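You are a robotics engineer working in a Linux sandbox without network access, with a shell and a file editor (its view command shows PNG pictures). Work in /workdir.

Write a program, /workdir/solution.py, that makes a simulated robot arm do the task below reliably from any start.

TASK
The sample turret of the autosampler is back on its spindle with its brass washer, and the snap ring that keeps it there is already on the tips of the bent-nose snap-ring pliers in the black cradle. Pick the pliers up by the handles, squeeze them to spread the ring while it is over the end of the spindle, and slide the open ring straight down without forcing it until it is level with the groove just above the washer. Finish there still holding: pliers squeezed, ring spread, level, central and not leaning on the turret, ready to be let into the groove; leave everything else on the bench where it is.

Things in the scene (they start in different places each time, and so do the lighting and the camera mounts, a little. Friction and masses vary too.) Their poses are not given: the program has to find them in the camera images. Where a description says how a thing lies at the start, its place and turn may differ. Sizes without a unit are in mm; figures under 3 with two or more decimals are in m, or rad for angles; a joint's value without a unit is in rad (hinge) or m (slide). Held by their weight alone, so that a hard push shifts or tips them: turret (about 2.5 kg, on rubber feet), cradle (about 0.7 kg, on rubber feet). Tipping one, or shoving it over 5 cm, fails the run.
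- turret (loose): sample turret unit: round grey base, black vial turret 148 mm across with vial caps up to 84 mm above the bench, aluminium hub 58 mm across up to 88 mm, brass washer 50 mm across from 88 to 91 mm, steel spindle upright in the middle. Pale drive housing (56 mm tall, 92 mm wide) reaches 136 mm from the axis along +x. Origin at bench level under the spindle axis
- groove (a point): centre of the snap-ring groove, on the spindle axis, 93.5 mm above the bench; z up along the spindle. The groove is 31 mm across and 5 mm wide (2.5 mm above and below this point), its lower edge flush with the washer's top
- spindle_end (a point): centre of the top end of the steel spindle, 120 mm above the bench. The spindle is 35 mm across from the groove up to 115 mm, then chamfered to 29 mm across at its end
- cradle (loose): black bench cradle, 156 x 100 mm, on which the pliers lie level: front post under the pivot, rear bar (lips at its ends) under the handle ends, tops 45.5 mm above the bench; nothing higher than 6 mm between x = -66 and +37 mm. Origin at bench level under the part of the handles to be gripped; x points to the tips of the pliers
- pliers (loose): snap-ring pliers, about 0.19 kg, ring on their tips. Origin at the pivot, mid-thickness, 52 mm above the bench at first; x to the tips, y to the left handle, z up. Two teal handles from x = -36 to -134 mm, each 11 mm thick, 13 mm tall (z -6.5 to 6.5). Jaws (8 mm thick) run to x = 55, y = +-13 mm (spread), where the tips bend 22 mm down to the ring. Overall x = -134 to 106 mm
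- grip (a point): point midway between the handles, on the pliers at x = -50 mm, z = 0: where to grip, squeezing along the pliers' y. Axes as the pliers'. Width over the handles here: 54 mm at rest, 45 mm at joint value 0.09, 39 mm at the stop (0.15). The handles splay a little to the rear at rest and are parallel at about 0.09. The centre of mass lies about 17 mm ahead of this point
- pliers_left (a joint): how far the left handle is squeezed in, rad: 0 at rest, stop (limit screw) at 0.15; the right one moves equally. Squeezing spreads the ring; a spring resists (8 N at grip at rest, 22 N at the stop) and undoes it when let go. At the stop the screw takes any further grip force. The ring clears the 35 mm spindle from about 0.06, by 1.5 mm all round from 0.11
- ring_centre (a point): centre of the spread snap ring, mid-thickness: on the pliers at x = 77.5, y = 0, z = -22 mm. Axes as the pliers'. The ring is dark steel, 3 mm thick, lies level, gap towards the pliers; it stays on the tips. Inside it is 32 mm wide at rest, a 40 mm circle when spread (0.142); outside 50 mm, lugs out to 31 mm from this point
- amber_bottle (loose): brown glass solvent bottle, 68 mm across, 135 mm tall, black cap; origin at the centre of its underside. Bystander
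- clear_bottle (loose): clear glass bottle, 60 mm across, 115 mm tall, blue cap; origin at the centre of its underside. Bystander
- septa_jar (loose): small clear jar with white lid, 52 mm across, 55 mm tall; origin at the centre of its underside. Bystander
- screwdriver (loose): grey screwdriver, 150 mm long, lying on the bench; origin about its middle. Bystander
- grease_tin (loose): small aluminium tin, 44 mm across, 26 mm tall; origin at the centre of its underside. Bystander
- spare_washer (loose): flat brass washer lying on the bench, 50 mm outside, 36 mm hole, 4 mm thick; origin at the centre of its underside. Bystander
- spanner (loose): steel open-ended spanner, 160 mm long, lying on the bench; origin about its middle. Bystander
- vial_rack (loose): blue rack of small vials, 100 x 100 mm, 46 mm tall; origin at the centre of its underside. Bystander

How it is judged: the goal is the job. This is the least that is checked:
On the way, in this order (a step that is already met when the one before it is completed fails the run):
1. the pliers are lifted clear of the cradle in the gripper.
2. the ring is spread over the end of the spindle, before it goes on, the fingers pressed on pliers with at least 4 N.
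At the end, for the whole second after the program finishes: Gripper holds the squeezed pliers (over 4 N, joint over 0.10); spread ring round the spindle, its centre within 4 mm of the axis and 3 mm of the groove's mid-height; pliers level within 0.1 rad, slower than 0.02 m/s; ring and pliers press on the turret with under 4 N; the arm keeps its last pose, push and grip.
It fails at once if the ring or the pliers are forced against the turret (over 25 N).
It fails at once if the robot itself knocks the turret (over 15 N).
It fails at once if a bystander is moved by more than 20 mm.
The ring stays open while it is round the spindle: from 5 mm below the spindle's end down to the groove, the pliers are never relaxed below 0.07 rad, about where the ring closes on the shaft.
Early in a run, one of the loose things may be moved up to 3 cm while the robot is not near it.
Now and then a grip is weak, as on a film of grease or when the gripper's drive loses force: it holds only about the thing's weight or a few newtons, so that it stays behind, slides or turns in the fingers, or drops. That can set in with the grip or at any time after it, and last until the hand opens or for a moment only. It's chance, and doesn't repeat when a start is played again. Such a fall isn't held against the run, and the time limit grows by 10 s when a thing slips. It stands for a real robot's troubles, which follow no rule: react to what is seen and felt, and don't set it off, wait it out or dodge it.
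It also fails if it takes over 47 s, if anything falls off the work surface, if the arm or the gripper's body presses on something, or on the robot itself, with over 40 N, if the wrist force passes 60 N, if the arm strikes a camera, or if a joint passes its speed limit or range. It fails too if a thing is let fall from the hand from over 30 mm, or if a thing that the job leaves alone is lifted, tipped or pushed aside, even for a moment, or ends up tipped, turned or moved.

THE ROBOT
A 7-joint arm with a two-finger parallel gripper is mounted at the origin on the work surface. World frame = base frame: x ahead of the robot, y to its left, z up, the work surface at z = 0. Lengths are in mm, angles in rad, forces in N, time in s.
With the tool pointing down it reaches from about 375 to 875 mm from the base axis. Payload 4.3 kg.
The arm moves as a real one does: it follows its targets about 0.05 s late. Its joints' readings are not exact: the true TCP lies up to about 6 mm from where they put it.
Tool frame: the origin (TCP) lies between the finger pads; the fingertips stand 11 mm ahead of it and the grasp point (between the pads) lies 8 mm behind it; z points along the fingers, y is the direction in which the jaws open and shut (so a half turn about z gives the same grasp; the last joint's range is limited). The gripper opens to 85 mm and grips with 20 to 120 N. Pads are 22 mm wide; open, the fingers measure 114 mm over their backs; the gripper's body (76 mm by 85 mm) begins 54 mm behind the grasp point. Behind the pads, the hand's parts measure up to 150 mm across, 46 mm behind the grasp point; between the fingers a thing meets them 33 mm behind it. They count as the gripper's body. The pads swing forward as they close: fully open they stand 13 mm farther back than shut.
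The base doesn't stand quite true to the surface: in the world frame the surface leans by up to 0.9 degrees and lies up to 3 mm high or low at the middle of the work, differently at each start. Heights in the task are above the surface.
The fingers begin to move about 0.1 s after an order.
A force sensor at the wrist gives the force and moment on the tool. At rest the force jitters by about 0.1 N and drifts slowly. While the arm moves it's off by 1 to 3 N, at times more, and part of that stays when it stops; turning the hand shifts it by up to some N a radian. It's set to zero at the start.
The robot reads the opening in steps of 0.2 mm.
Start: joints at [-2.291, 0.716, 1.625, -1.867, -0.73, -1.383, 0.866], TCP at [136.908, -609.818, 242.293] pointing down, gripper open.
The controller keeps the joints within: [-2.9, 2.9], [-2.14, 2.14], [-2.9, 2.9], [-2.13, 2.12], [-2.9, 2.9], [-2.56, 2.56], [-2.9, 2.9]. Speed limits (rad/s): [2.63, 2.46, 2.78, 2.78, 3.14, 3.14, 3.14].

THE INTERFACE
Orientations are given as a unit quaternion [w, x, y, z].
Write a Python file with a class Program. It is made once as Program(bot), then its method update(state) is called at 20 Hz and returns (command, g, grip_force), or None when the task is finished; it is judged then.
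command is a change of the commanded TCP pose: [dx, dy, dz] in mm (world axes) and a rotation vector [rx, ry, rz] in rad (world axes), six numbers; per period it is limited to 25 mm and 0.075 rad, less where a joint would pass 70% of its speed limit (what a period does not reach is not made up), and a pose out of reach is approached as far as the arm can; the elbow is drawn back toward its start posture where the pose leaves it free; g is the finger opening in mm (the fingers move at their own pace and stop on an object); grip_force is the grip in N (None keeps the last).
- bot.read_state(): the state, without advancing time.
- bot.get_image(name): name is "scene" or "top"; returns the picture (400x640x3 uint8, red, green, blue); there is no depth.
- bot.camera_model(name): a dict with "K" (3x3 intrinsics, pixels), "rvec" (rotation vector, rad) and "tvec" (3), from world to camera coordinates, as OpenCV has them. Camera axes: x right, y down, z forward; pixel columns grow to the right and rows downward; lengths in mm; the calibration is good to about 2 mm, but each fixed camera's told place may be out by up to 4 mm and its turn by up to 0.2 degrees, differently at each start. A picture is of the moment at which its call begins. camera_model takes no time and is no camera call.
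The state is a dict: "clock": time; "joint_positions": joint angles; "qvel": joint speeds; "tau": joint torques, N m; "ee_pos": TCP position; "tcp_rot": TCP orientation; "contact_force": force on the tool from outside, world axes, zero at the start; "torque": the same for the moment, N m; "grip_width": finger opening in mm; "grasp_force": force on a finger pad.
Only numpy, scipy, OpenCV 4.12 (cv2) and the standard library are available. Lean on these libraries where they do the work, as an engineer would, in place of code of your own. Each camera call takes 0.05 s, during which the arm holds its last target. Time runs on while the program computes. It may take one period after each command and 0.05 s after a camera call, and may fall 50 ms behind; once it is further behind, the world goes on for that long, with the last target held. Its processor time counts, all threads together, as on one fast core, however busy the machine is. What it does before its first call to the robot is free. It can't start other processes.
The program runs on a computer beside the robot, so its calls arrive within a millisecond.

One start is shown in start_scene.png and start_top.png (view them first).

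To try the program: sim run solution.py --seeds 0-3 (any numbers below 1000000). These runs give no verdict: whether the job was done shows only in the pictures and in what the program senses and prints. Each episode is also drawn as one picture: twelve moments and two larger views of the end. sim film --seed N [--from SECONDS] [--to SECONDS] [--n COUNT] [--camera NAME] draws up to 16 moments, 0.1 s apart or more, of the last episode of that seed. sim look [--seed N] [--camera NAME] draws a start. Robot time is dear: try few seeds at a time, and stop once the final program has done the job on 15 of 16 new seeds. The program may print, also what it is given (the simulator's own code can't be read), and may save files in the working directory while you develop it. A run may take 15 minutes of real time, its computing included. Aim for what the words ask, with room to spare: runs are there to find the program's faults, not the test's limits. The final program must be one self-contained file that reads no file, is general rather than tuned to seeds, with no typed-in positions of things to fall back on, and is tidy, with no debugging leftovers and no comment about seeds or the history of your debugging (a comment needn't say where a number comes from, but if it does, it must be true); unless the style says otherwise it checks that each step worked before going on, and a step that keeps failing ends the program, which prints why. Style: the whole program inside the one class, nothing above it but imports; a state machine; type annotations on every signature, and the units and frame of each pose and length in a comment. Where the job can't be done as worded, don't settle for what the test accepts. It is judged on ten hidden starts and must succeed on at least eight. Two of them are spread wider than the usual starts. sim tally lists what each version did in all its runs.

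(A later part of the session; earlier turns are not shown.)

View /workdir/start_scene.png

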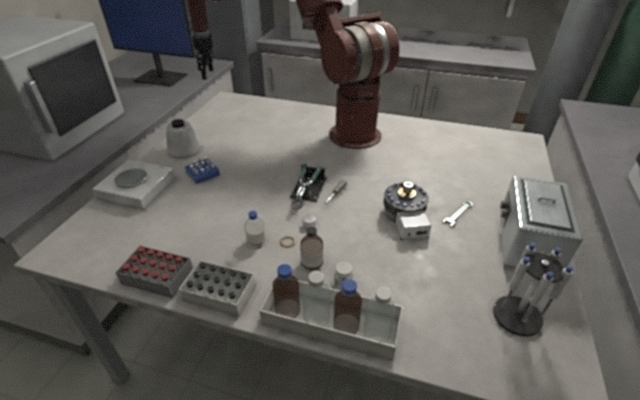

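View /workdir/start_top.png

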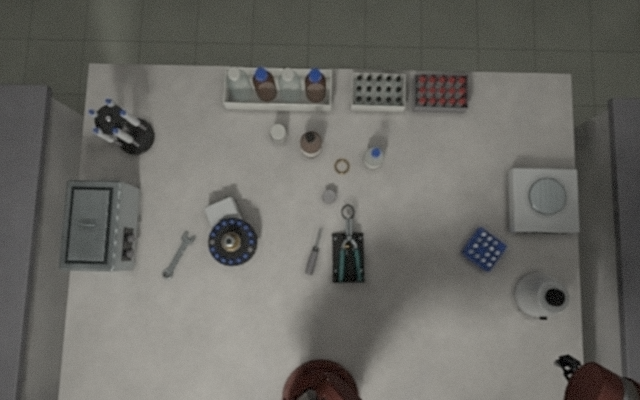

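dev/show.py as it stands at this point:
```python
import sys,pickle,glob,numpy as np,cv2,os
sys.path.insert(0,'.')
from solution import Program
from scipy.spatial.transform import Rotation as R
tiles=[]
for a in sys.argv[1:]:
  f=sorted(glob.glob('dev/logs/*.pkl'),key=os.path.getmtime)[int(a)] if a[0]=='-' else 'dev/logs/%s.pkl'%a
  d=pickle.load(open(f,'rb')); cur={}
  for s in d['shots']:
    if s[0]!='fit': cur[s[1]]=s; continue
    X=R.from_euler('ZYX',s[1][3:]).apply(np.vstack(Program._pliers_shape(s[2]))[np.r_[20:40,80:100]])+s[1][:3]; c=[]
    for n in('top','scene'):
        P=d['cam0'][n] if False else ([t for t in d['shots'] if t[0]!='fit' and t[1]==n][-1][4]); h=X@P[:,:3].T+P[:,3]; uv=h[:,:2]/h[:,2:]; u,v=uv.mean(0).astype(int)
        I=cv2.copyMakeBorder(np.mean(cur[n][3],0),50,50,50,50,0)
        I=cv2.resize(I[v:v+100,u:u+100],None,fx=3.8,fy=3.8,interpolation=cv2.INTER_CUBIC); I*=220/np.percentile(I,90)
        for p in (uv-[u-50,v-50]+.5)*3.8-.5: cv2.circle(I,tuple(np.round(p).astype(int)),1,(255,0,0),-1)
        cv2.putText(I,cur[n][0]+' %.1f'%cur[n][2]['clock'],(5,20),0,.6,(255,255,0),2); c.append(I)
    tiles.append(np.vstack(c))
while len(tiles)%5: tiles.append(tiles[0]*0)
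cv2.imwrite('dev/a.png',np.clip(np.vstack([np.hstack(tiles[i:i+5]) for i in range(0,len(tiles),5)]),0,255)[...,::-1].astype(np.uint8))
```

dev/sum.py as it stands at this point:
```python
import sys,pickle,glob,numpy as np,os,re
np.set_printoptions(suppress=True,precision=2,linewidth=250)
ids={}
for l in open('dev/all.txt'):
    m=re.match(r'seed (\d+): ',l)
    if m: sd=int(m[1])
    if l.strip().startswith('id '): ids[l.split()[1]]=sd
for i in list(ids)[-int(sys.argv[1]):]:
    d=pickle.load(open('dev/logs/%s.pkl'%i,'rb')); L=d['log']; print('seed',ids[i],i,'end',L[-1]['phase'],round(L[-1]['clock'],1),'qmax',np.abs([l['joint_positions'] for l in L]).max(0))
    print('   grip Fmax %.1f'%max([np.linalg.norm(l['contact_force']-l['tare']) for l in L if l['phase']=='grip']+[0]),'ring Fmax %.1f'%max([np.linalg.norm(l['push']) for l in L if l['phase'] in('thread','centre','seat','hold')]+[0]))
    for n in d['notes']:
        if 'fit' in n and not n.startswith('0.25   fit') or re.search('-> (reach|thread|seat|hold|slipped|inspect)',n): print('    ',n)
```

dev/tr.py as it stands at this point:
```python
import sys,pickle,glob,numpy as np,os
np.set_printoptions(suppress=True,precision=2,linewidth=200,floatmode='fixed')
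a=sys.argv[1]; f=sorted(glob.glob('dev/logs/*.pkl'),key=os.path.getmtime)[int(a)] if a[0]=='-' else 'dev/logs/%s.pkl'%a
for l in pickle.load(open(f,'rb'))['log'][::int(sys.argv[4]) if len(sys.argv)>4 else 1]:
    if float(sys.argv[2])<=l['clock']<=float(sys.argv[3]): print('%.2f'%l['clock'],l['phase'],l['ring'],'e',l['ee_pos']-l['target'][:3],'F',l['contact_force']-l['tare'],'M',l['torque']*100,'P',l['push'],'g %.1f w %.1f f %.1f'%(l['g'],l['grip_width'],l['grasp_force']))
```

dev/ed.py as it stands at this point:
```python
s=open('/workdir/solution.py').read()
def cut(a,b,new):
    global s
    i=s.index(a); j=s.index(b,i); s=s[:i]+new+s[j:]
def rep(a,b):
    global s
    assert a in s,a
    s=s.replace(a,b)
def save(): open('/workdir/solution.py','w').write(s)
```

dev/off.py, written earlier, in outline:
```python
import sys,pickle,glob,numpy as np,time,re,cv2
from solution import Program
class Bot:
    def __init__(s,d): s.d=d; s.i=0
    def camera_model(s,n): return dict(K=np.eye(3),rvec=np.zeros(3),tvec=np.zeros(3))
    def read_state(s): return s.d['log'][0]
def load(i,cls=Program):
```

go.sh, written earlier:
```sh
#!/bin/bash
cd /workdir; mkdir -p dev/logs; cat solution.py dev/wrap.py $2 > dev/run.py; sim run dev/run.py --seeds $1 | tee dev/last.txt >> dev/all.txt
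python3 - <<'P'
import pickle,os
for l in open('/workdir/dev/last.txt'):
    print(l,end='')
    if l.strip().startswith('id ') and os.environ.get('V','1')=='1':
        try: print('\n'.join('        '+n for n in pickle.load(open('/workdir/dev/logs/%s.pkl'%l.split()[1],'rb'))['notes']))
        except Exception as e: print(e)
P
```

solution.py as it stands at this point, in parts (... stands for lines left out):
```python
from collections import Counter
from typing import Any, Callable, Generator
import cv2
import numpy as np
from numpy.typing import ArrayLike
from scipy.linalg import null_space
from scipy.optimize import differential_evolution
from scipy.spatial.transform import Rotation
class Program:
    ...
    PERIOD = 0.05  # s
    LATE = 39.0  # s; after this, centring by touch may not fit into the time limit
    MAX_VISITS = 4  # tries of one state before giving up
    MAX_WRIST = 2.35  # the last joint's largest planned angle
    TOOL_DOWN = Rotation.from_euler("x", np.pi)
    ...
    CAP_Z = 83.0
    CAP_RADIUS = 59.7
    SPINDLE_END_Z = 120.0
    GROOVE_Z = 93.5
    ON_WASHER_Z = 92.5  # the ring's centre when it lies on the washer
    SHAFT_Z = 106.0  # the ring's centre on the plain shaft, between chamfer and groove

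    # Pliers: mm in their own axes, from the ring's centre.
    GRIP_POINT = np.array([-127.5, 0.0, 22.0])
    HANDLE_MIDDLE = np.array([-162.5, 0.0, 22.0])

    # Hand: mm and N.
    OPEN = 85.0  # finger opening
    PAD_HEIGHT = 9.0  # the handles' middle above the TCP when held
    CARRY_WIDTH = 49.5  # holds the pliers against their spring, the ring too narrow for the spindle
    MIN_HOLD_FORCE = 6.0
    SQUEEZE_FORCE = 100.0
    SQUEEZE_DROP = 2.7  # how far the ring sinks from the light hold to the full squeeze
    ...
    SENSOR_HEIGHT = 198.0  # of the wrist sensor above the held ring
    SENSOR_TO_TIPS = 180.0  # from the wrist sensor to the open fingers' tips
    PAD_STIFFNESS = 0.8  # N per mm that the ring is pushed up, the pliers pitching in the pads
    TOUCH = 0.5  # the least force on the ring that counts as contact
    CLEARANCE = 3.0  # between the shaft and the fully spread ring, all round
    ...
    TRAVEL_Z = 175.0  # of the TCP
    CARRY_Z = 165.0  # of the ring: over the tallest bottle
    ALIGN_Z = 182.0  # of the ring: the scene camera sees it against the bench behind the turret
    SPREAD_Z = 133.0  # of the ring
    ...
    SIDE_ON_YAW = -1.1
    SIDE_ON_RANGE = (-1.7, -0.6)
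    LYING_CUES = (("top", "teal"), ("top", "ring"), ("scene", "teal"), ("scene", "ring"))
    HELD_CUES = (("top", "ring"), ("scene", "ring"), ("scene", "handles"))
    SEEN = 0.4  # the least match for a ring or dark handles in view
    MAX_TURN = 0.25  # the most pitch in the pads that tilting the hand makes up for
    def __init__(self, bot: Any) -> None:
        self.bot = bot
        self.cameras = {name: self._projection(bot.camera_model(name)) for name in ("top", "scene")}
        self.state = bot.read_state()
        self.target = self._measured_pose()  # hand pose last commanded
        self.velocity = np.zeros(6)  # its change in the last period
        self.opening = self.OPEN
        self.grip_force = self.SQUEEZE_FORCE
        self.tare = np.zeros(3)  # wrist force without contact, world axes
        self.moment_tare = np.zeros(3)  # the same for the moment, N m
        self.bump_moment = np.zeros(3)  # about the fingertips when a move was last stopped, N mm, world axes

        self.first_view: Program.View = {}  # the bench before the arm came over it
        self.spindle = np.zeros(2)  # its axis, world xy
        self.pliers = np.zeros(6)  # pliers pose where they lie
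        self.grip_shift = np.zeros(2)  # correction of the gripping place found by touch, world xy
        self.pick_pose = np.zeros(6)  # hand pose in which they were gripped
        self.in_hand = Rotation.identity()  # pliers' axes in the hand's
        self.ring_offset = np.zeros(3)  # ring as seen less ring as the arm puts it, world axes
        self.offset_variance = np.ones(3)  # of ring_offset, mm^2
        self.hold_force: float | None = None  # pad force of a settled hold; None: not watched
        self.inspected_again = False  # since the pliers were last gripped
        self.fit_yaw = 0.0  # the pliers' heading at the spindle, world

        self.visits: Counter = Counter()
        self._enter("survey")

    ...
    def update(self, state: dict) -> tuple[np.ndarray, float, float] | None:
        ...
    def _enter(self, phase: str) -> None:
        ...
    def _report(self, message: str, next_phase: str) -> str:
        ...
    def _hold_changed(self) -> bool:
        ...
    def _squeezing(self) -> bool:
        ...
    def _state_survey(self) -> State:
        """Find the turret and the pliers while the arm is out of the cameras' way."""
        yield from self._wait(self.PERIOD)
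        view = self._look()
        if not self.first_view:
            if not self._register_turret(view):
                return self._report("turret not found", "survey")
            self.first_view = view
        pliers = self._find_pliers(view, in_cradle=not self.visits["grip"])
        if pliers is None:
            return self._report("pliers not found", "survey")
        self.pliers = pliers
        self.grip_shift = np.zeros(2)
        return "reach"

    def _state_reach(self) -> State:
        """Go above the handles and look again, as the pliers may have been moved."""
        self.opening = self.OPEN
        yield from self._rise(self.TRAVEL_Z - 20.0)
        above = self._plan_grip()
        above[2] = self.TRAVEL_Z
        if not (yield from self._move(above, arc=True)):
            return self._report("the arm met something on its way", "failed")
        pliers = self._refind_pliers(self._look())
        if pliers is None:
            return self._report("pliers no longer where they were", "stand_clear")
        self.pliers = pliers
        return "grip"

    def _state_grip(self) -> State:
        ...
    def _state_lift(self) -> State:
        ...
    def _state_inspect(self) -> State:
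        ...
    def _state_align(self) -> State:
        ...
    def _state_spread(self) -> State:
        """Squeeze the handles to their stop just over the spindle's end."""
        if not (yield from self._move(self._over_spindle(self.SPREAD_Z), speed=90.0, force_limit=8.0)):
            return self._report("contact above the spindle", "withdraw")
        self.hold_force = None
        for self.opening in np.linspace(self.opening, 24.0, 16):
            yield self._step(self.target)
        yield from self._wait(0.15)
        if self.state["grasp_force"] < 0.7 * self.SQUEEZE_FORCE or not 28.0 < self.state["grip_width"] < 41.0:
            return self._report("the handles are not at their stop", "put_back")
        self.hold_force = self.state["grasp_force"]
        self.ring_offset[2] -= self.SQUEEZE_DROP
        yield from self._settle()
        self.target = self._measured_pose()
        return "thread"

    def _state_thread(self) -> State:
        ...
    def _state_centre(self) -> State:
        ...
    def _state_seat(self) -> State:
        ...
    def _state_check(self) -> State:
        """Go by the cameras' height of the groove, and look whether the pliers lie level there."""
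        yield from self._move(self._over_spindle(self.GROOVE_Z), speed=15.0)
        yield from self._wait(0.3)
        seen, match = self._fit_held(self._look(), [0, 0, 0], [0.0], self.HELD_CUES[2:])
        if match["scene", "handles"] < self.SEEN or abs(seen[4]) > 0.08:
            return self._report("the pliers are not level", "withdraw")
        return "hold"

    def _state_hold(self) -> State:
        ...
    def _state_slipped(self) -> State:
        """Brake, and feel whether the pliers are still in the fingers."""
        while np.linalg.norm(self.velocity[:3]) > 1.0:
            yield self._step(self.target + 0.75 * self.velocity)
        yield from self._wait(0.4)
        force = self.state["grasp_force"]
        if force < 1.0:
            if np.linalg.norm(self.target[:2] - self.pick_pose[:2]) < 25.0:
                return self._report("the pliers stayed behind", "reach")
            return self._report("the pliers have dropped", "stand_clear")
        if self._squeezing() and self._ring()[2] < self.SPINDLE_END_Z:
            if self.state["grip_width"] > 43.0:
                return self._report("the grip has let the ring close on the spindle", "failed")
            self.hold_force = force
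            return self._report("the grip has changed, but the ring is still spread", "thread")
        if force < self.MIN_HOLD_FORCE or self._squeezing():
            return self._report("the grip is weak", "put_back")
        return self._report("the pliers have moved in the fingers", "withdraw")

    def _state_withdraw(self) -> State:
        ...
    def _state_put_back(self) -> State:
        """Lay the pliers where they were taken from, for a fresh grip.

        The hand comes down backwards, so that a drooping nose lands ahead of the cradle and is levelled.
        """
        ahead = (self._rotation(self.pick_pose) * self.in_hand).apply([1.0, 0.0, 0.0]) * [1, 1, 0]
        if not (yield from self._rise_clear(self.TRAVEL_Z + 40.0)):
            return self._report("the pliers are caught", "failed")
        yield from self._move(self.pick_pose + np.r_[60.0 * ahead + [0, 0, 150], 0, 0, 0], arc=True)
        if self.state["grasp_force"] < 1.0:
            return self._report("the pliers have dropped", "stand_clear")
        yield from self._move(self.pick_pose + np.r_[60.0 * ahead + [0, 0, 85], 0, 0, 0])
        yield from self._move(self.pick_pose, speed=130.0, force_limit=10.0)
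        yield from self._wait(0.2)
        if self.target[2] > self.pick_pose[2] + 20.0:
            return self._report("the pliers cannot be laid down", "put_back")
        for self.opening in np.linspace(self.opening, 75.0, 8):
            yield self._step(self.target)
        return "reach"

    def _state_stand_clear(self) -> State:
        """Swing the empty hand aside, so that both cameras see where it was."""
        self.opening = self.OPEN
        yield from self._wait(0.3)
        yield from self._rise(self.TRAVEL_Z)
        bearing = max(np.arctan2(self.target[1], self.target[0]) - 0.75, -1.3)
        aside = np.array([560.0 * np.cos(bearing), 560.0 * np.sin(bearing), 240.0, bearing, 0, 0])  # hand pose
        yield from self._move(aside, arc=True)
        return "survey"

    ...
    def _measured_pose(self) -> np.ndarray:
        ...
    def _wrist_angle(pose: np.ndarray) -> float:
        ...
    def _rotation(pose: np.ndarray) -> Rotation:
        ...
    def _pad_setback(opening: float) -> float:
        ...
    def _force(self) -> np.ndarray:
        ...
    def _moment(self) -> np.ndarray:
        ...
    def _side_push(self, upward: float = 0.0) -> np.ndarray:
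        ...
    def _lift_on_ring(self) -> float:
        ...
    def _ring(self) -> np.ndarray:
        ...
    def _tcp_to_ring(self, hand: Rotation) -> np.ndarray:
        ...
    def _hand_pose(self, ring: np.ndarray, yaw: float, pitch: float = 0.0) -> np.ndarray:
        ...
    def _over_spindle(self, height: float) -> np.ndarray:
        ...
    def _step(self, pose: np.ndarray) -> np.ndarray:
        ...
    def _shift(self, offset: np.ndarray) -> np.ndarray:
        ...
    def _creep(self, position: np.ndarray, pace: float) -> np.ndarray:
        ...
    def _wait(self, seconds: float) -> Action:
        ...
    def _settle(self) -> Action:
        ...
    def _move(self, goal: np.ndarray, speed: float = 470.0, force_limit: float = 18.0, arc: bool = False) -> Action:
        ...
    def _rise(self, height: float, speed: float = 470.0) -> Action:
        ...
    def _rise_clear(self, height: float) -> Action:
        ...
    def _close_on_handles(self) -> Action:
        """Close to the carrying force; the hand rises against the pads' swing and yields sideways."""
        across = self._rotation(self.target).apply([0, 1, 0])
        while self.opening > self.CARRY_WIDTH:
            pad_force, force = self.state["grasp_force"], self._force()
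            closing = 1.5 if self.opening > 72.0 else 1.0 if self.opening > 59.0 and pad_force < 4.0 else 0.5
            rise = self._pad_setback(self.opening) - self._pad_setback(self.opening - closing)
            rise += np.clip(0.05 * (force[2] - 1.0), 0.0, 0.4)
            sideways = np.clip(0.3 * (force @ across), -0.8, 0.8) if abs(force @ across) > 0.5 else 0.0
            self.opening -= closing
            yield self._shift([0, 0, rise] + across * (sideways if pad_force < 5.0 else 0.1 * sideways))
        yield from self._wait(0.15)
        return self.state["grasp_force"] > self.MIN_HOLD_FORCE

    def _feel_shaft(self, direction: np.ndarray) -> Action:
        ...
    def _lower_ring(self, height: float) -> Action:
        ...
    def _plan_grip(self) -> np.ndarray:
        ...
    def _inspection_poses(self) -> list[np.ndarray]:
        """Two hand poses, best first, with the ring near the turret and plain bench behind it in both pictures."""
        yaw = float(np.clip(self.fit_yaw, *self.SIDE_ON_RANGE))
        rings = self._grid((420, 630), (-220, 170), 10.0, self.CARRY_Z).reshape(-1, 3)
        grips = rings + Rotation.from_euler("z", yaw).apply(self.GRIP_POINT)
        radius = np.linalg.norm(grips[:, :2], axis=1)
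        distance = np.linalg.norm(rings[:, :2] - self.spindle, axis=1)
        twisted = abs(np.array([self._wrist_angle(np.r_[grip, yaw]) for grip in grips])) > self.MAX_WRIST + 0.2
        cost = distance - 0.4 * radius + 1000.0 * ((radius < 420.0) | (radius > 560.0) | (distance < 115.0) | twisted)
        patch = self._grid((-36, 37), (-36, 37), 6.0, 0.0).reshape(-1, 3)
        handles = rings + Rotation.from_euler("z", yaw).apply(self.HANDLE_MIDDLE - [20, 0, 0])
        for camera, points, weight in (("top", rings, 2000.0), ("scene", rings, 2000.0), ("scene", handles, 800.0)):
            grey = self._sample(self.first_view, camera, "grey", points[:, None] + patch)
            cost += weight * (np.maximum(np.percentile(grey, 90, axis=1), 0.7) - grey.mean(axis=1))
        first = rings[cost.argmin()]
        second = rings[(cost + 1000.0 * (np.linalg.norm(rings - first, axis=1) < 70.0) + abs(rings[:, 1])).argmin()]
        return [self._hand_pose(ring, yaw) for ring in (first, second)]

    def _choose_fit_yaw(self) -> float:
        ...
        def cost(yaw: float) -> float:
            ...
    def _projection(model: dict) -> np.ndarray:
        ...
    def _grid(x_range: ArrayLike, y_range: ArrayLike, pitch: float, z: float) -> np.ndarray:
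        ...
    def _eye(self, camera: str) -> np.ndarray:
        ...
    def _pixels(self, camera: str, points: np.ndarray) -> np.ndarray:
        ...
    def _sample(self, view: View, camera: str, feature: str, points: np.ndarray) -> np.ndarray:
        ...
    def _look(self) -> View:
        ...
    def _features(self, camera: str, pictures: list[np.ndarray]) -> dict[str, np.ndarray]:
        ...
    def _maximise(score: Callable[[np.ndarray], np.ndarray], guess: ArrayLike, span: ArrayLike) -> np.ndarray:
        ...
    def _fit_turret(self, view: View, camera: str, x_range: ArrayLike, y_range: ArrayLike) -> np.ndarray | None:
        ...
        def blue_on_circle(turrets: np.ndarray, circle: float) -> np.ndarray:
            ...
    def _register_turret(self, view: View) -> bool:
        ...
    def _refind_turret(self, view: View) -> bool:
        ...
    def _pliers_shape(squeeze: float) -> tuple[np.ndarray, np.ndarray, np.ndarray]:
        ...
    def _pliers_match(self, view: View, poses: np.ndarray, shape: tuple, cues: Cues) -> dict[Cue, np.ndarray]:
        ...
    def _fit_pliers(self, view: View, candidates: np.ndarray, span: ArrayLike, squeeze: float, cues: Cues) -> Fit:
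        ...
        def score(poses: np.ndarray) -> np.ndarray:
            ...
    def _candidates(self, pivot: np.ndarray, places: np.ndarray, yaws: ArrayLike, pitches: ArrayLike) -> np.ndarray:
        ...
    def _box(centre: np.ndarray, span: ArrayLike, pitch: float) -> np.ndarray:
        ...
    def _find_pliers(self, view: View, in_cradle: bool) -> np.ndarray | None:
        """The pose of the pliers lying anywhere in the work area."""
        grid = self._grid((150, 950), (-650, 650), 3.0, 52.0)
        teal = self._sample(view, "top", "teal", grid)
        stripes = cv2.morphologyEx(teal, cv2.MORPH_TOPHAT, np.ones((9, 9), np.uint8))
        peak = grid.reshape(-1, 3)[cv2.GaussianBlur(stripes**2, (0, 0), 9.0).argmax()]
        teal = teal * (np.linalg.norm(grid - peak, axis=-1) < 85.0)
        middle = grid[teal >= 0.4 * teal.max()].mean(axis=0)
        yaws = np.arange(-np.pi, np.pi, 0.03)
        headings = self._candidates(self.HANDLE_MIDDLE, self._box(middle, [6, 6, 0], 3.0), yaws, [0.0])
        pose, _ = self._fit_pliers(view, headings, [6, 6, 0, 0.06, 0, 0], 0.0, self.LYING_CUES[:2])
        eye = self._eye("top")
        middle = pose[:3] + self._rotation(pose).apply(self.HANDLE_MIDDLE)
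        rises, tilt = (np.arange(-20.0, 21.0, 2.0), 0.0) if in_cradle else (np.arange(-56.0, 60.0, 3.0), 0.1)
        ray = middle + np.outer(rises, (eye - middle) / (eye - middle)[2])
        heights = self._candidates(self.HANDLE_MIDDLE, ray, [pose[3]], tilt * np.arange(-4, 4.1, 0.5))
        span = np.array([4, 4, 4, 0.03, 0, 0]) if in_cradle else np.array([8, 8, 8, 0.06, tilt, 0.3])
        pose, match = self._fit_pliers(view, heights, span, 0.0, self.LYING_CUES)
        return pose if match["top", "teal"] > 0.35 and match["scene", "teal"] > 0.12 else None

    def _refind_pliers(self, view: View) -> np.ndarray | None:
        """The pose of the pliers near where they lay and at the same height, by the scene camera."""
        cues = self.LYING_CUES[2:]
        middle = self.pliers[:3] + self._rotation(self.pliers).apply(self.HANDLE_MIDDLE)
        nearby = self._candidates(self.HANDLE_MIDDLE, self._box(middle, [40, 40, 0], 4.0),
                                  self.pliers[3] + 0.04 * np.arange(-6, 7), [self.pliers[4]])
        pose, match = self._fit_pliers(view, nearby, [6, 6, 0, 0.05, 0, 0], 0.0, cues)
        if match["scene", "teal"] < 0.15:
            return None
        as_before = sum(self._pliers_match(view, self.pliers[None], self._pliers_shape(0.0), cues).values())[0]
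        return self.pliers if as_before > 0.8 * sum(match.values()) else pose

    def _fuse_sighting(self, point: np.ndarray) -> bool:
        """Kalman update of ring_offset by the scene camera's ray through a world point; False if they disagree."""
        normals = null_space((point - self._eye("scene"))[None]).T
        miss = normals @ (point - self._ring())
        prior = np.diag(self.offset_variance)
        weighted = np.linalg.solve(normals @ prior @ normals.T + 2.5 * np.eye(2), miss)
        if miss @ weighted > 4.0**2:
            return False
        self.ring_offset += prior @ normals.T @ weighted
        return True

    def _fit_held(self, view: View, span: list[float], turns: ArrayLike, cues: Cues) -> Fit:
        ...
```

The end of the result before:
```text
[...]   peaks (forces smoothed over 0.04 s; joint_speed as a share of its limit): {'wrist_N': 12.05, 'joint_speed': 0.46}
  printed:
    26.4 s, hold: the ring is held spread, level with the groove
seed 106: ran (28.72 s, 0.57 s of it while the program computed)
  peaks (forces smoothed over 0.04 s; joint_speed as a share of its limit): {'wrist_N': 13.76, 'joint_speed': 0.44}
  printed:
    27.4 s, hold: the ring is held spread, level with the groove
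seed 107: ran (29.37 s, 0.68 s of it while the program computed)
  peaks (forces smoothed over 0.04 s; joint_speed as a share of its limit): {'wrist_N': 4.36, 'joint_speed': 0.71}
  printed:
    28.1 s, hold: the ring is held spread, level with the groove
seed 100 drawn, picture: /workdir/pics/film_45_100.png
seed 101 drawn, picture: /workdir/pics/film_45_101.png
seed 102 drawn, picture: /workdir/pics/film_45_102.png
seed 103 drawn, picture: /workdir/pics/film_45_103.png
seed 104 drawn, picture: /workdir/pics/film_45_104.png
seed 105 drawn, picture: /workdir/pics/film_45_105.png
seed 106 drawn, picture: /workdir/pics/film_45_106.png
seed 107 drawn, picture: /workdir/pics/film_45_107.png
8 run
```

```bash
cd /workdir; dev/go.sh 103 | cut -c1-200; python3 dev/show.py -1; V=0 dev/go.sh 100; python3 dev/sum.py 1
```

View /workdir/dev/a.png

View /workdir/pics/film_45_103.png

```text
seed 103: stopped at 47.00 s: out of time (47.0 s, 1.36 s of it while the program computed)
  peaks (forces smoothed over 0.04 s; joint_speed as a share of its limit): {'wrist_N': 11.49, 'joint_speed': 0.4}
  printed:
    id 224354_13596
        0.00 -> survey w 85.4 f 0.0 off [0. 0. 0.] ring [ 164.74 -734.03  228.82] sp [0. 0.] yaw 0.00
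        0.25   fit [558.61 319.81  30.  ] [13.53  0.    0.  ] d [558.61 319.81  30.  ] [1.13 1.15]
        0.25   fit [558.99 320.64  25.13] [13.47  0.    0.  ] d [558.99 320.64  25.13] [1.13 1.16 0.32 0.01]
        0.25 -> reach w 84.9 f 0.0 off [0. 0. 0.] ring [ 164.74 -734.03  228.83] sp [ 472.68 -256.11] yaw 0.00
        5.15   fit [539.49 288.98  25.13] [0.04 0.   0.  ] d [-19.5  -31.66   0.  ] [0.36 0.16]
        5.15 -> grip w 84.9 f 0.0 off [0. 0. 0.] ring [558.75 319.45 161.9 ] sp [ 472.68 -256.11] yaw 0.00
        10.90 -> lift w 49.9 f 12.6 off [0. 0. 0.] ring [539.55 290.65  25.69] sp [ 472.68 -256.11] yaw 0.00
        12.10 -> inspect w 49.6 f 10.0 off [0. 0. 0.] ring [540.69 290.83 164.84] sp [ 472.68 -256.11] yaw 0.00
        14.93   fit [562.95 135.56 129.24] [-109.84   44.33    0.  ] d [  2.81  15.5  -36.13] [1.09 0.1  0.56]
        14.93 -> put_back w 49.6 f 10.0 off [0. 0. 0.] ring [560.14 120.06 165.37] sp [ 459.54 -268.42] yaw -1.10
        20.68 -> reach w 67.5 f 0.0 off [0. 0. 0.] ring [539.84 290.9   26.44] sp [ 459.54 -268.42] yaw -1.10
        22.43   fit [498.26 334.37  25.13] [25.02  0.    0.  ] d [-41.23  45.39   0.  ] [0.1  0.67]
        22.43 -> stand_clear w 84.9 f 0.0 off [0. 0. 0.] ring [541.2  292.5  165.88] sp [ 459.54 -268.42] yaw -1.10
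        24.86 -> survey w 84.9 f 0.0 off [0. 0. 0.] ring [683.09 -97.3  227.55] sp [ 459.54 -268.42] yaw -1.10
        25.11   fit [563.67 303.32  30.  ] [4.27 0.   0.  ] d [24.18 14.34  4.87] [1.16 1.11]
        25.11   fit [565.74 306.92  13.71] [ 2.9   4.31 15.85] d [ 26.25  17.94 -11.43] [1.13 1.11 0.29 0.06]
        25.11 -> reach w 84.9 f 0.0 off [0. 0. 0.] ring [680.74 -92.65 227.03] sp [ 459.54 -268.42] yaw -1.10
        27.51   fit [526.46 278.92  13.43] [-5.7   4.31  0.  ] d [-39.29 -28.01  -0.28] [0.31 0.08]
        27.51 -> grip w 84.9 f 0.0 off [0. 0. 0.] ring [566.23 305.85 157.12] sp [ 459.54 -268.42] yaw -1.10
        32.97 -> lift w 49.6 f 13.1 off [0. 0. 0.] ring [567.2  303.7   16.18] sp [ 459.54 -268.42] yaw -1.10
        34.17 -> inspect w 49.6 f 13.1 off [0. 0. 0.] ring [566.17 302.19 158.11] sp [ 459.54 -268.42] yaw -1.10
        37.29   fit [566.54 135.78 181.59] [-109.93   -0.39    0.  ] d [ 6.38 15.82 16.15] [1.05 0.8  0.95]
        37.29 -> align w 49.6 f 13.1 off [ 6.35 15.88 15.71] ring [566.54 135.78 181.59] sp [ 459.48 -268.04] yaw -1.10
        40.91   fit [ 458.33 -265.58  182.47] [-109.9    -0.62    0.  ] d [-1.53  2.19 -0.  ] [0.67 1.25]
        40.91 -> spread w 49.6 f 13.1 off [ 5.97 16.54 15.79] ring [ 459.49 -267.12  182.55] sp [ 459.36 -268.94] yaw -1.10
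        43.16 -> thread w 36.7 f 99.9 off [ 5.97 16.54 13.09] ring [ 459.58 -268.9   130.79] sp [ 459.36 -268.94] yaw -1.10
        45.61 -> seat w 36.7 f 99.9 off [ 5.97 16.54 13.09] ring [ 459.29 -269.16  106.69] sp [ 459.36 -268.94] yaw -1.10
    14.9 s, inspect: the pliers have turned by 0.44 rad in the fingers
    22.4 s, reach: pliers no longer where they were
    45.6 s, thread: no time left to centre by touch; the ring runs free on the shaft
seed 103 drawn, picture: /workdir/pics/film_46_103.png
1 run
seed 100: ran (31.41 s, 0.61 s of it while the program computed)
  peaks (forces smoothed over 0.04 s; joint_speed as a share of its limit): {'wrist_N': 24.06, 'joint_speed': 0.41}
  printed:
    id 224479_16029
    28.6 s, hold: the ring is not yet in place and free
    29.8 s, hold: the ring is held spread, level with the groove
seed 100 drawn, picture: /workdir/pics/film_47_100.png
1 run
seed 100 224479_16029 end done 29.8 qmax [2.29 0.98 1.76 2.12 1.13 1.41 2.33]
   grip Fmax 23.0 ring Fmax 4.6
     0.25 -> reach w 84.9 f 0.0 off [0. 0. 0.] ring [ 164.73 -734.04  228.86] sp [486.75 265.76] yaw 0.00
     3.29   fit [ 672.45 -129.37   28.76] [50.74  0.    0.  ] d [ 0.99 -0.9   0.  ] [0.73 0.63]
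     9.80 -> inspect w 49.6 f 10.4 off [0. 0. 0.] ring [ 670.33 -126.29  163.91] sp [486.75 265.76] yaw 0.00
     13.87   fit [471.85  99.01 166.18] [-90.05   3.99   0.  ] d [ 11.4  -10.69   0.4 ] [0.86 0.83 0.98]
     16.54   fit [499.44 285.85 182.25] [-89.83   0.05   0.  ] d [ 1.29  0.88 -0.  ] [0.97 1.36]
     18.74 -> thread w 34.3 f 99.5 off [ 12.11 -11.22   2.5 ] ring [498.88 285.68 130.36] sp [498.69 285.1 ] yaw -0.90
     25.09 -> seat w 34.3 f 99.5 off [ 14.24 -10.68   2.5 ] ring [498.68 283.93 106.42] sp [498.69 285.1 ] yaw -0.90
     26.84 -> hold w 34.3 f 99.6 off [ 14.24 -10.68   1.59] ring [498.66 284.4   91.78] sp [498.69 285.1 ] yaw -0.90
     28.64 -> hold w 34.3 f 99.3 off [ 14.24 -10.68   1.59] ring [498.1  284.09  93.52] sp [498.69 285.1 ] yaw -0.90
     30.04   fit [499.63 285.72  94.11] [-90.04   1.53   0.  ] d [-0. -0. -0.] [0.85]
```

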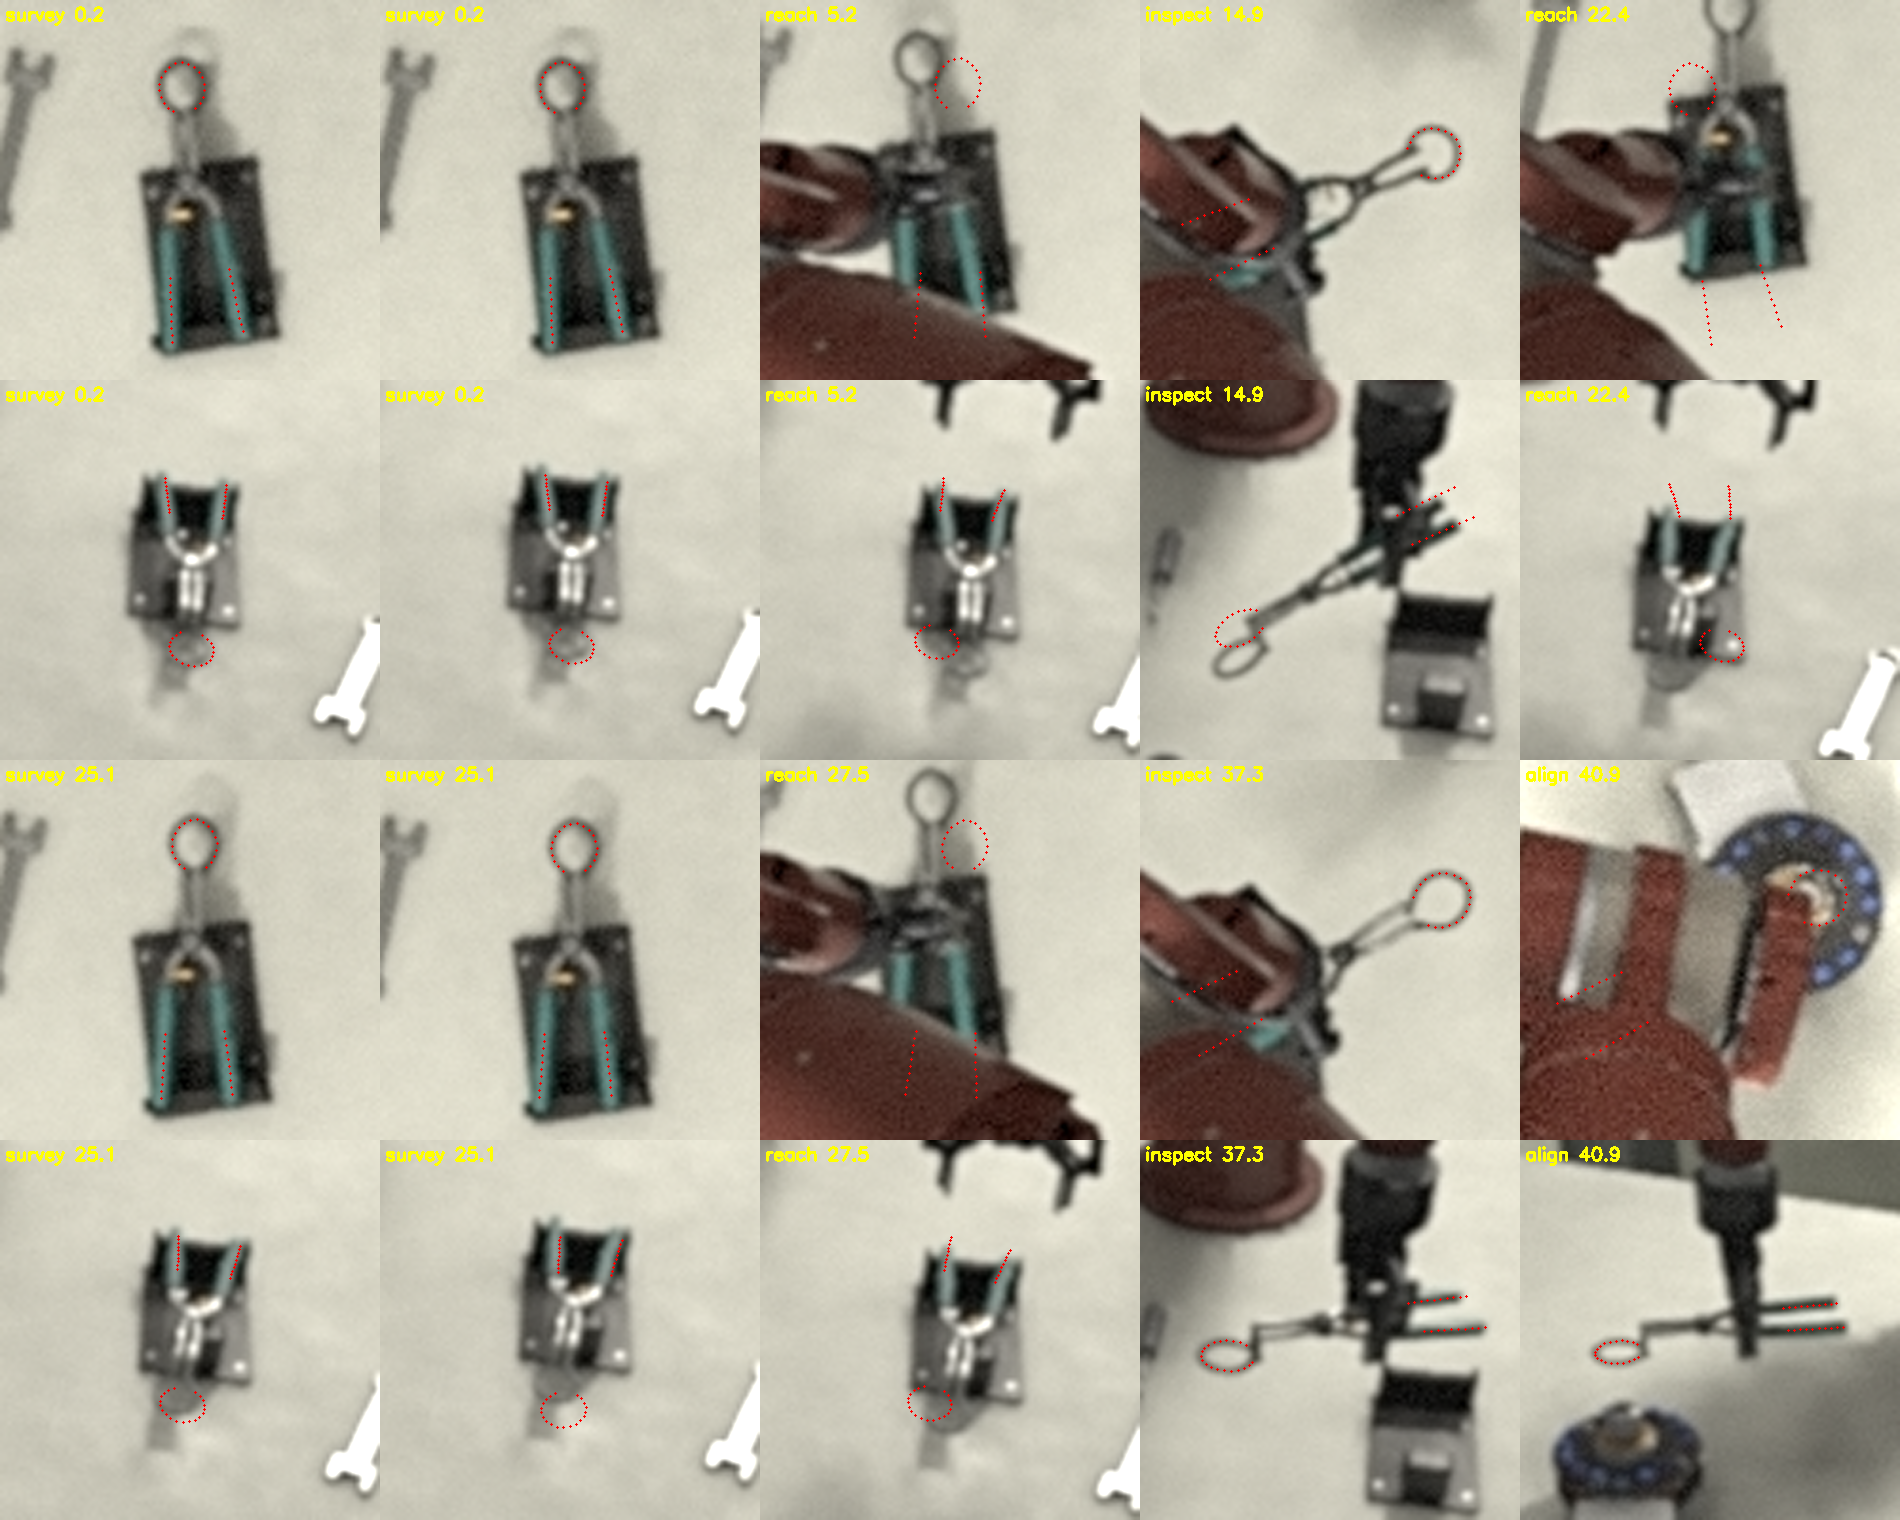

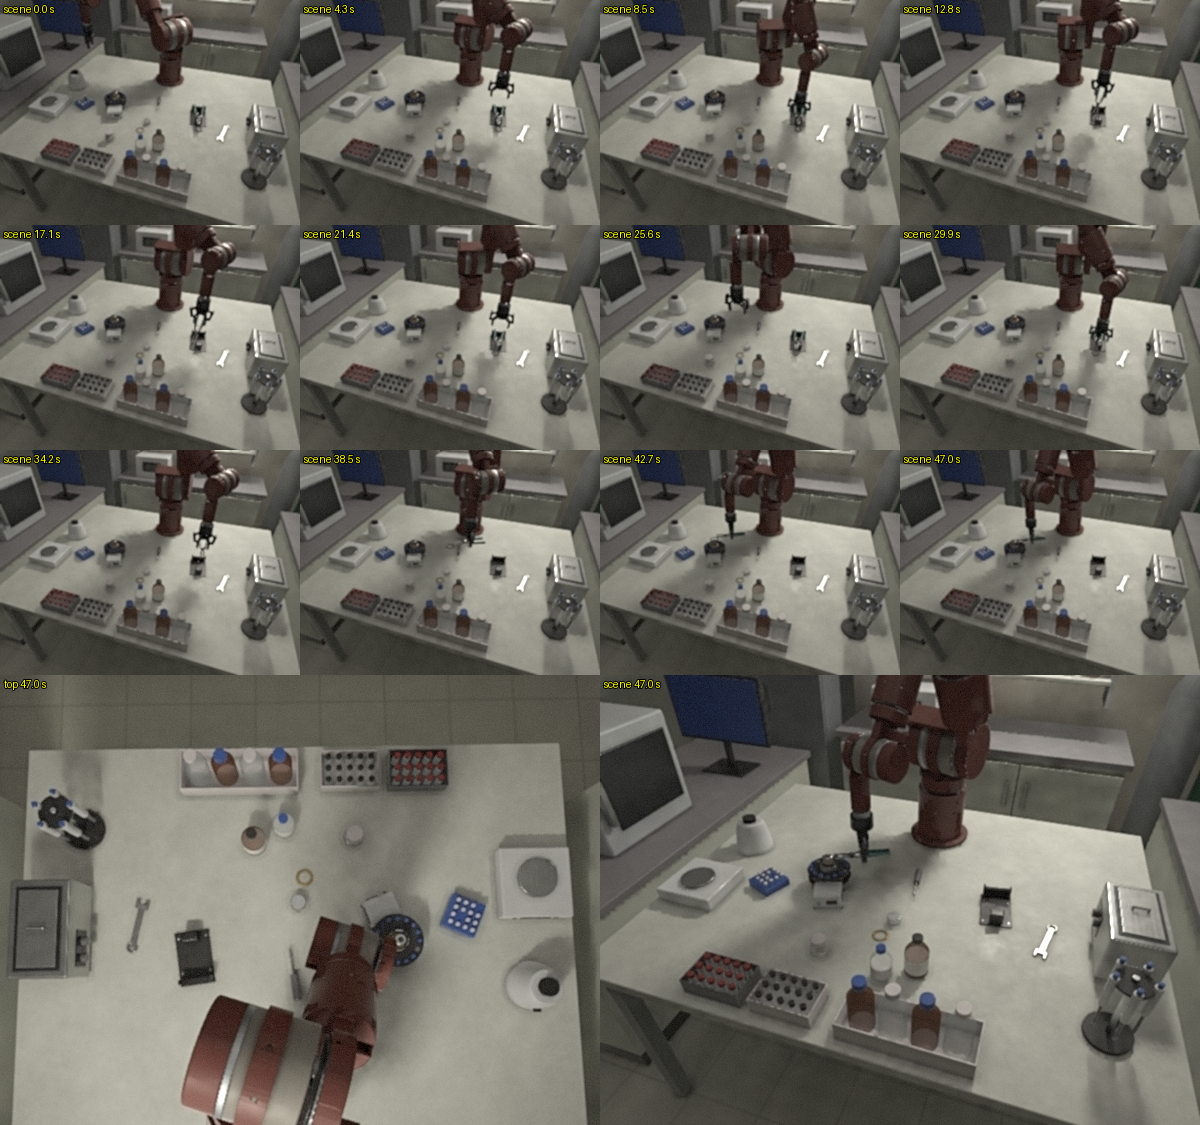

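```bash
cd /workdir; python3 dev/tr.py 224479_16029 7.2 8.8 | cut -c1-170
python3 - <<'E'
import sys,re; sys.path.insert(0,'dev')
from ed import *
cut('    def _refind_pliers','    def _fuse_sighting','''    def _likeness(self, view: View) -> float:
        """Correlation of the scene camera's picture of the pliers' place with that of the last survey."""
        patch = self._grid((-200, 30), (-54, 55), 3.0, 22.0) @ self._rotation(self.pliers).as_matrix().T
        pictures = [self._sample(each, "scene", "grey", patch + self.pliers[:3]) for each in (self.survey_view, view)]
        edges = [picture - cv2.GaussianBlur(picture, (0, 0), 3.0) for picture in pictures]
        return float(cv2.matchTemplate(*edges, cv2.TM_CCOEFF_NORMED)[0, 0])

''')
rep('''        pliers = self._refind_pliers(self._look())
        if pliers is None:
            return self._report("pliers no longer where they were", "stand_clear")
        self.pliers = pliers
''','''        if self._likeness(self._look()) < 0.7:
            return self._report("the pliers are no longer where they were", "stand_clear")
''')
rep('''        self.pliers = pliers
        self.grip_shift = np.zeros(2)
''','''        if np.linalg.norm(pliers[:3] - self.pliers[:3]) > 60.0:
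            self.grip_shift = np.zeros(2)
        self.pliers, self.survey_view = pliers, view
''')
rep('''        self.spindle = np.zeros(2)''','''        self.survey_view: Program.View = {}  # in which the pliers were last found
        self.spindle = np.zeros(2)''')
rep('''            if np.linalg.norm(self.target[:2] - self.pick_pose[:2]) < 25.0:
                return self._report("the pliers stayed behind", "reach")
            return self._report("the pliers have dropped", "stand_clear")''','''            return self._report("the pliers have dropped or stayed behind", "stand_clear")''')
rep('''            yield self._step(self.target)
        return "reach"''','''            yield self._step(self.target)
        return "stand_clear"''')
rep('''        yield from self._wait(0.3)
        yield from self._rise(self.TRAVEL_Z)
        bearing''','''        yield from self._wait(0.15)
        yield from self._rise(self.TRAVEL_Z - 20.0)
        bearing''')
cut('''        rises, tilt = (''','''        return pose if match["top", "teal"]''','''        up_the_ray = (eye - middle) / (eye - middle)[2]
        level = self._candidates(self.HANDLE_MIDDLE, middle + np.outer(np.arange(-20, 21, 2), up_the_ray), pose[3:4], [0])
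        pose, match = self._fit_pliers(view, level, [4, 4, 4, 0.03, 0, 0], 0.0, self.LYING_CUES)
        if not in_cradle:
            places = middle + np.outer(np.arange(-56, 60, 3), up_the_ray)
            tilted = self._candidates(self.HANDLE_MIDDLE, places, pose[3:4], np.arange(-0.4, 0.41, 0.05))
            fallen = self._fit_pliers(view, tilted, [8, 8, 8, 0.06, 0.1, 0.3], 0.0, self.LYING_CUES)
            if sum(fallen[1].values()) > sum(match.values()) + 0.2:
                pose, match = fallen
''')
rep("GRIP_POINT = np.array([-127.5, 0.0, 22.0])","GRIP_POINT = np.array([-123.5, 0.0, 22.0])  # a little toward the centre of mass: too far back, they turn")
rep("axis=1), 0.7)","axis=1), 0.5)")
rep("        cost = distance - 0.4 * radius + 1000.0","        cost = distance**2 / 250.0 - 0.4 * radius + 1000.0")
save()
E
cat > dev/off4.py <<'E'
import sys; sys.path.insert(0,'dev')
from off import *
for sd,i in ids.items():
    d,p=load(i); S=[s for s in d['shots'] if s[0]!='fit']; out=[]
    for a,b in zip(S[::2],S[1::2]):
        if a[0] not in('survey','reach'): continue
        v={s[1]:p._features(s[1],s[3]) for s in (a,b)}
        if a[0]=='survey':
            first=not p.first_view
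            if first: p._register_turret(v); p.first_view=v
            p.pliers=p._find_pliers(v,first); p.survey_view=v
            if first:
                p.fit_yaw=p._choose_fit_yaw(); out.append('dist %d yaw %.2f'%(np.linalg.norm((lambda q:q[:3]+p._tcp_to_ring(p._rotation(q)))(p._inspection_poses()[0])[:2]-p.spindle),p.fit_yaw))
                alt=p._find_pliers(v,False); out.append('alt %s'%(alt-p.pliers)[2:5])
            else: out.append(p.pliers)
        else:
            r=[p._likeness(v)]
            for sh in [(1,0),(0,1),(2,0),(0,2),(3,0)]:   # picture shifted by whole pixels, about 3 mm each
                r.append(p._likeness({'scene':{'grey':np.roll(v['scene']['grey'],sh,(0,1))}}))
            out.append(np.array(r))
    print(sd,*out)
E
python3 dev/off4.py
```

```text
7.20 grip [ 671.68 -127.36   25.34] e [ 0.64  0.34 -0.06] F [-1.54  0.62  0.55] M [13.60 29.49  2.35] P [-1.50  0.63] g 65.5 w 68.4 f 0.6
7.25 grip [ 671.55 -127.14   25.46] e [ 0.65  0.32 -0.20] F [-0.51  0.72  0.95] M [23.41 14.29 -0.61] P [-0.73  1.13] g 64.5 w 67.5 f 0.7
7.30 grip [ 671.34 -126.99   25.89] e [ 0.45  0.45 -0.01] F [-0.15 -0.49 -0.42] M [1.52 3.12 0.56] P [-0.17  0.02] g 63.5 w 66.6 f 0.1
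7.35 grip [ 671.57 -126.80   26.78] e [0.80 0.40 0.48] F [-1.37  0.48 -0.94] M [ 6.50 17.11  2.03] P [-0.88  0.27] g 62.5 w 65.4 f 0.4
7.40 grip [ 671.88 -127.06   27.59] e [ 1.41 -0.43  0.91] F [-1.33  2.88 -1.07] M [44.82 11.35 -4.12] P [-0.58  2.21] g 61.5 w 64.5 f 1.3
7.45 grip [ 672.00 -127.49   28.13] e [ 1.85 -1.47  1.07] F [-0.07  3.15 -0.61] M [55.48  1.32 -7.92] P [-0.08  2.75] g 60.5 w 63.6 f 1.5
7.50 grip [ 671.91 -127.35   28.31] e [ 1.84 -1.49  0.84] F [ 0.76  1.46 -0.60] M [25.56 -8.68 -4.50] P [0.43 1.24] g 59.5 w 62.6 f 0.6
7.55 grip [ 671.36 -127.27   28.07] e [ 1.37 -1.58  0.36] F [ 0.86  2.18 -0.13] M [22.50 -7.41 -3.45] P [0.36 1.08] g 58.5 w 61.5 f 0.5
7.60 grip [ 670.31 -128.26   27.70] e [ 0.51 -2.84  0.25] F [ 1.70  3.46 -0.21] M [ 63.64 -23.06 -10.90] P [1.15 3.16] g 58.0 w 60.6 f 1.4
7.65 grip [ 669.36 -129.04   27.63] e [-0.17 -4.01  0.53] F [ 0.12  1.71 -0.73] M [ 43.23 -14.57  -7.92] P [0.72 2.13] g 57.5 w 59.6 f 1.0
7.70 grip [ 669.25 -128.51   28.03] e [-0.10 -3.77  0.94] F [-1.06 -0.01 -0.63] M [ 8.98 10.87 -0.13] P [-0.56  0.40] g 57.0 w 58.5 f 0.4
7.75 grip [ 669.62 -127.29   28.58] e [ 0.24 -2.50  1.25] F [ 0.19 -0.62 -0.05] M [ 1.37 -0.18  0.41] P [-0.00  0.02] g 56.5 w 58.0 f 0.0
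7.80 grip [ 669.85 -126.53   28.92] e [ 0.39 -1.64  1.46] F [-0.16 -0.82  0.14] M [-13.31   1.93  -0.91] P [-0.11 -0.73] g 56.0 w 57.5 f 0.3
7.85 grip [ 669.87 -126.18   29.02] e [ 0.47 -1.40  1.47] F [-0.02 -0.41 -0.27] M [-11.54  -2.71  -1.72] P [ 0.13 -0.64] g 55.5 w 57.1 f 2.4
7.90 grip [ 669.81 -126.10   28.96] e [ 0.44 -1.35  1.06] F [-0.97 -0.68  5.91] M [-5.01 20.51 -7.55] P [-1.05 -0.31] g 55.0 w 56.6 f 7.1
7.95 grip [ 669.81 -126.00   28.88] e [ 0.43 -1.24  0.48] F [-3.30 -2.89 16.72] M [-49.00  73.00 -12.61] P [-3.70 -2.53] g 54.5 w 56.4 f 12.2
8.00 grip [ 669.85 -125.80   28.96] e [ 0.46 -1.02  0.03] F [-9.03 -7.49 19.12] M [-137.97  174.91  -17.32] P [-8.85 -7.02] g 54.0 w 55.9 f 13.7
8.05 grip [ 669.85 -125.40   29.11] e [ 0.46 -0.64 -0.35] F [ -6.47 -11.58  18.74] M [-219.29  125.80  -18.45] P [ -6.37 -11.13] g 53.5 w 55.2 f 11.4
8.10 grip [ 669.88 -124.86   29.28] e [ 0.49 -0.10 -0.72] F [ -4.13 -12.29  18.44] M [-222.41   73.18  -18.65] P [ -3.71 -11.29] g 53.0 w 54.8 f 13.2
8.15 grip [ 669.88 -124.26   29.46] e [ 0.49  0.49 -1.08] F [ -3.89 -12.72  16.15] M [-235.34   65.43  -18.46] P [ -3.32 -11.94] g 52.5 w 54.3 f 11.3
8.20 grip [ 669.89 -123.58   29.68] e [ 0.51  1.14 -1.42] F [ -2.58 -11.16  13.35] M [-207.73   47.02  -15.53] P [ -2.39 -10.54] g 52.0 w 53.8 f 10.2
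8.25 grip [ 669.87 -122.84   29.89] e [ 0.50  1.85 -1.76] F [-1.78 -9.53 11.72] M [-185.22   28.77  -12.00] P [-1.46 -9.41] g 51.5 w 53.4 f 10.3
8.30 grip [ 669.82 -122.24   30.11] e [ 0.45  2.43 -2.03] F [-0.40 -7.25  7.90] M [-145.62   10.52   -8.90] P [-0.54 -7.41] g 51.0 w 52.7 f 10.7
8.35 grip [ 669.78 -121.76   30.41] e [ 0.40  2.92 -1.98] F [ 0.12 -3.96  2.99] M [-68.69  -2.98  -3.68] P [ 0.14 -3.52] g 50.5 w 52.2 f 9.8
8.40 grip [ 669.72 -121.33   30.72] e [ 0.34  3.34 -1.80] F [ 0.34 -0.46 -1.12] M [-6.70 -1.09 -2.05] P [ 0.04 -0.39] g 50.0 w 51.7 f 8.9
8.45 grip [ 669.62 -121.14   30.98] e [ 0.23  3.55 -1.62] F [ 0.55 -0.02 -1.51] M [-0.99 -5.72 -1.69] P [ 0.28 -0.10] g 49.5 w 51.3 f 9.1
8.50 grip [ 669.39 -121.43   31.17] e [ 0.01  3.27 -1.33] F [ 0.15  0.22 -1.61] M [2.82 1.26 1.39] P [-0.08  0.09] g 49.5 w 50.6 f 9.5
8.55 grip [ 669.17 -122.03   31.35] e [-0.22  2.70 -1.04] F [-0.23 -0.16 -1.51] M [-2.98  4.54 -0.30] P [-0.24 -0.20] g 49.5 w 50.1 f 9.9
8.60 grip [ 669.10 -122.64   31.58] e [-0.32  2.16 -0.76] F [-0.22  0.07 -1.99] M [-1.84  5.00  0.39] P [-0.26 -0.15] g 49.5 w 49.6 f 10.4
8.65 lift [ 669.25 -123.27   31.85] e [-0.23  1.63 -0.61] F [-0.22  0.48 -2.12] M [-1.35  3.87  0.23] P [-0.21 -0.12] g 49.5 w 49.6 f 10.4
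8.70 lift [ 669.50 -123.93   32.13] e [-0.04  1.08 -1.00] F [ 0.34  0.11 -1.81] M [-1.68  4.39  0.09] P [-0.23 -0.14] g 49.5 w 49.6 f 10.4
8.75 lift [ 669.70 -124.55   32.41] e [ 0.10  0.57 -2.33] F [ 0.63 -0.31 -2.23] M [-2.75  3.51  0.23] P [-0.19 -0.19] g 49.5 w 49.6 f 10.4
8.80 lift [ 669.69 -124.91   32.92] e [ 0.09  0.20 -4.63] F [ 0.28 -0.27 -2.59] M [-3.19  3.73  0.08] P [-0.20 -0.21] g 49.5 w 49.6 f 10.4
1 dist 149 yaw -1.10 alt [0. 0. 0.] [1.   0.93 0.82 0.74 0.41 0.53]
0 dist 129 yaw -1.10 alt [0. 0. 0.] [0.99 0.85 0.81 0.52 0.36 0.19] [0.96 0.78 0.72 0.47 0.28 0.17]
2 dist 182 yaw -0.90 alt [0. 0. 0.] [0.99 0.79 0.85 0.38 0.52 0.08]
3 dist 161 yaw -1.10 alt [0. 0. 0.] [0.99 0.86 0.86 0.55 0.53 0.21] [529.98 -97.78   5.83  -1.19  -0.11   0.03] [ 0.99  0.73  0.88  0.22  0.64 -0.12]
4 dist 190 yaw -1.10 alt [0. 0. 0.] [0.86 0.7  0.7  0.33 0.35 0.06]
5 dist 130 yaw -1.10 alt [0. 0. 0.] [0.99 0.86 0.86 0.55 0.53 0.23]
6 dist 203 yaw -1.10 alt [0. 0. 0.] [0.85 0.66 0.71 0.31 0.36 0.05]
7 dist 152 yaw -1.10 alt [0. 0. 0.] [1.   0.94 0.84 0.81 0.41 0.65] [0.97 0.91 0.83 0.78 0.45 0.65]
8 dist 137 yaw -1.10 alt [0. 0. 0.] [0.89 0.74 0.74 0.44 0.36 0.2 ]
9 dist 151 yaw -1.60 alt [0. 0. 0.] [1.   0.93 0.82 0.78 0.44 0.61]
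10 dist 126 yaw -1.10 alt [0. 0. 0.] [1.   0.94 0.85 0.82 0.49 0.69]
11 dist 160 yaw -1.10 alt [0. 0. 0.] [ 0.83  0.7   0.75  0.28  0.54 -0.06]
12 dist 190 yaw -1.10 alt [0. 0. 0.] [1.   0.92 0.83 0.73 0.42 0.51]
13 dist 181 yaw -1.10 alt [0. 0. 0.] [ 0.94  0.73  0.85  0.32  0.62 -0.02] [635.69  86.94   5.62  -0.68  -0.09   0.02] [0.99 0.8  0.89 0.38 0.62 0.02]
14 dist 160 yaw -1.10 alt [0. 0. 0.] [1.   0.94 0.85 0.8  0.55 0.66]
15 dist 166 yaw -0.90 alt [0. 0. 0.] [0.99 0.91 0.8  0.74 0.35 0.58]
16 dist 195 yaw -1.15 alt [0. 0. 0.] [1.   0.9  0.81 0.69 0.38 0.47]
103 dist 156 yaw -1.10 alt [0. 0. 0.] [1.   0.91 0.77 0.73 0.3  0.56] [0.54 0.59 0.62 0.55 0.48 0.46] [565.75 306.79  13.03   0.05   0.     0.  ] [1.   0.91 0.8  0.73 0.39 0.56]
100 dist 158 yaw -0.90 alt [0. 0. 0.] [0.98 0.92 0.81 0.79 0.44 0.63]
```

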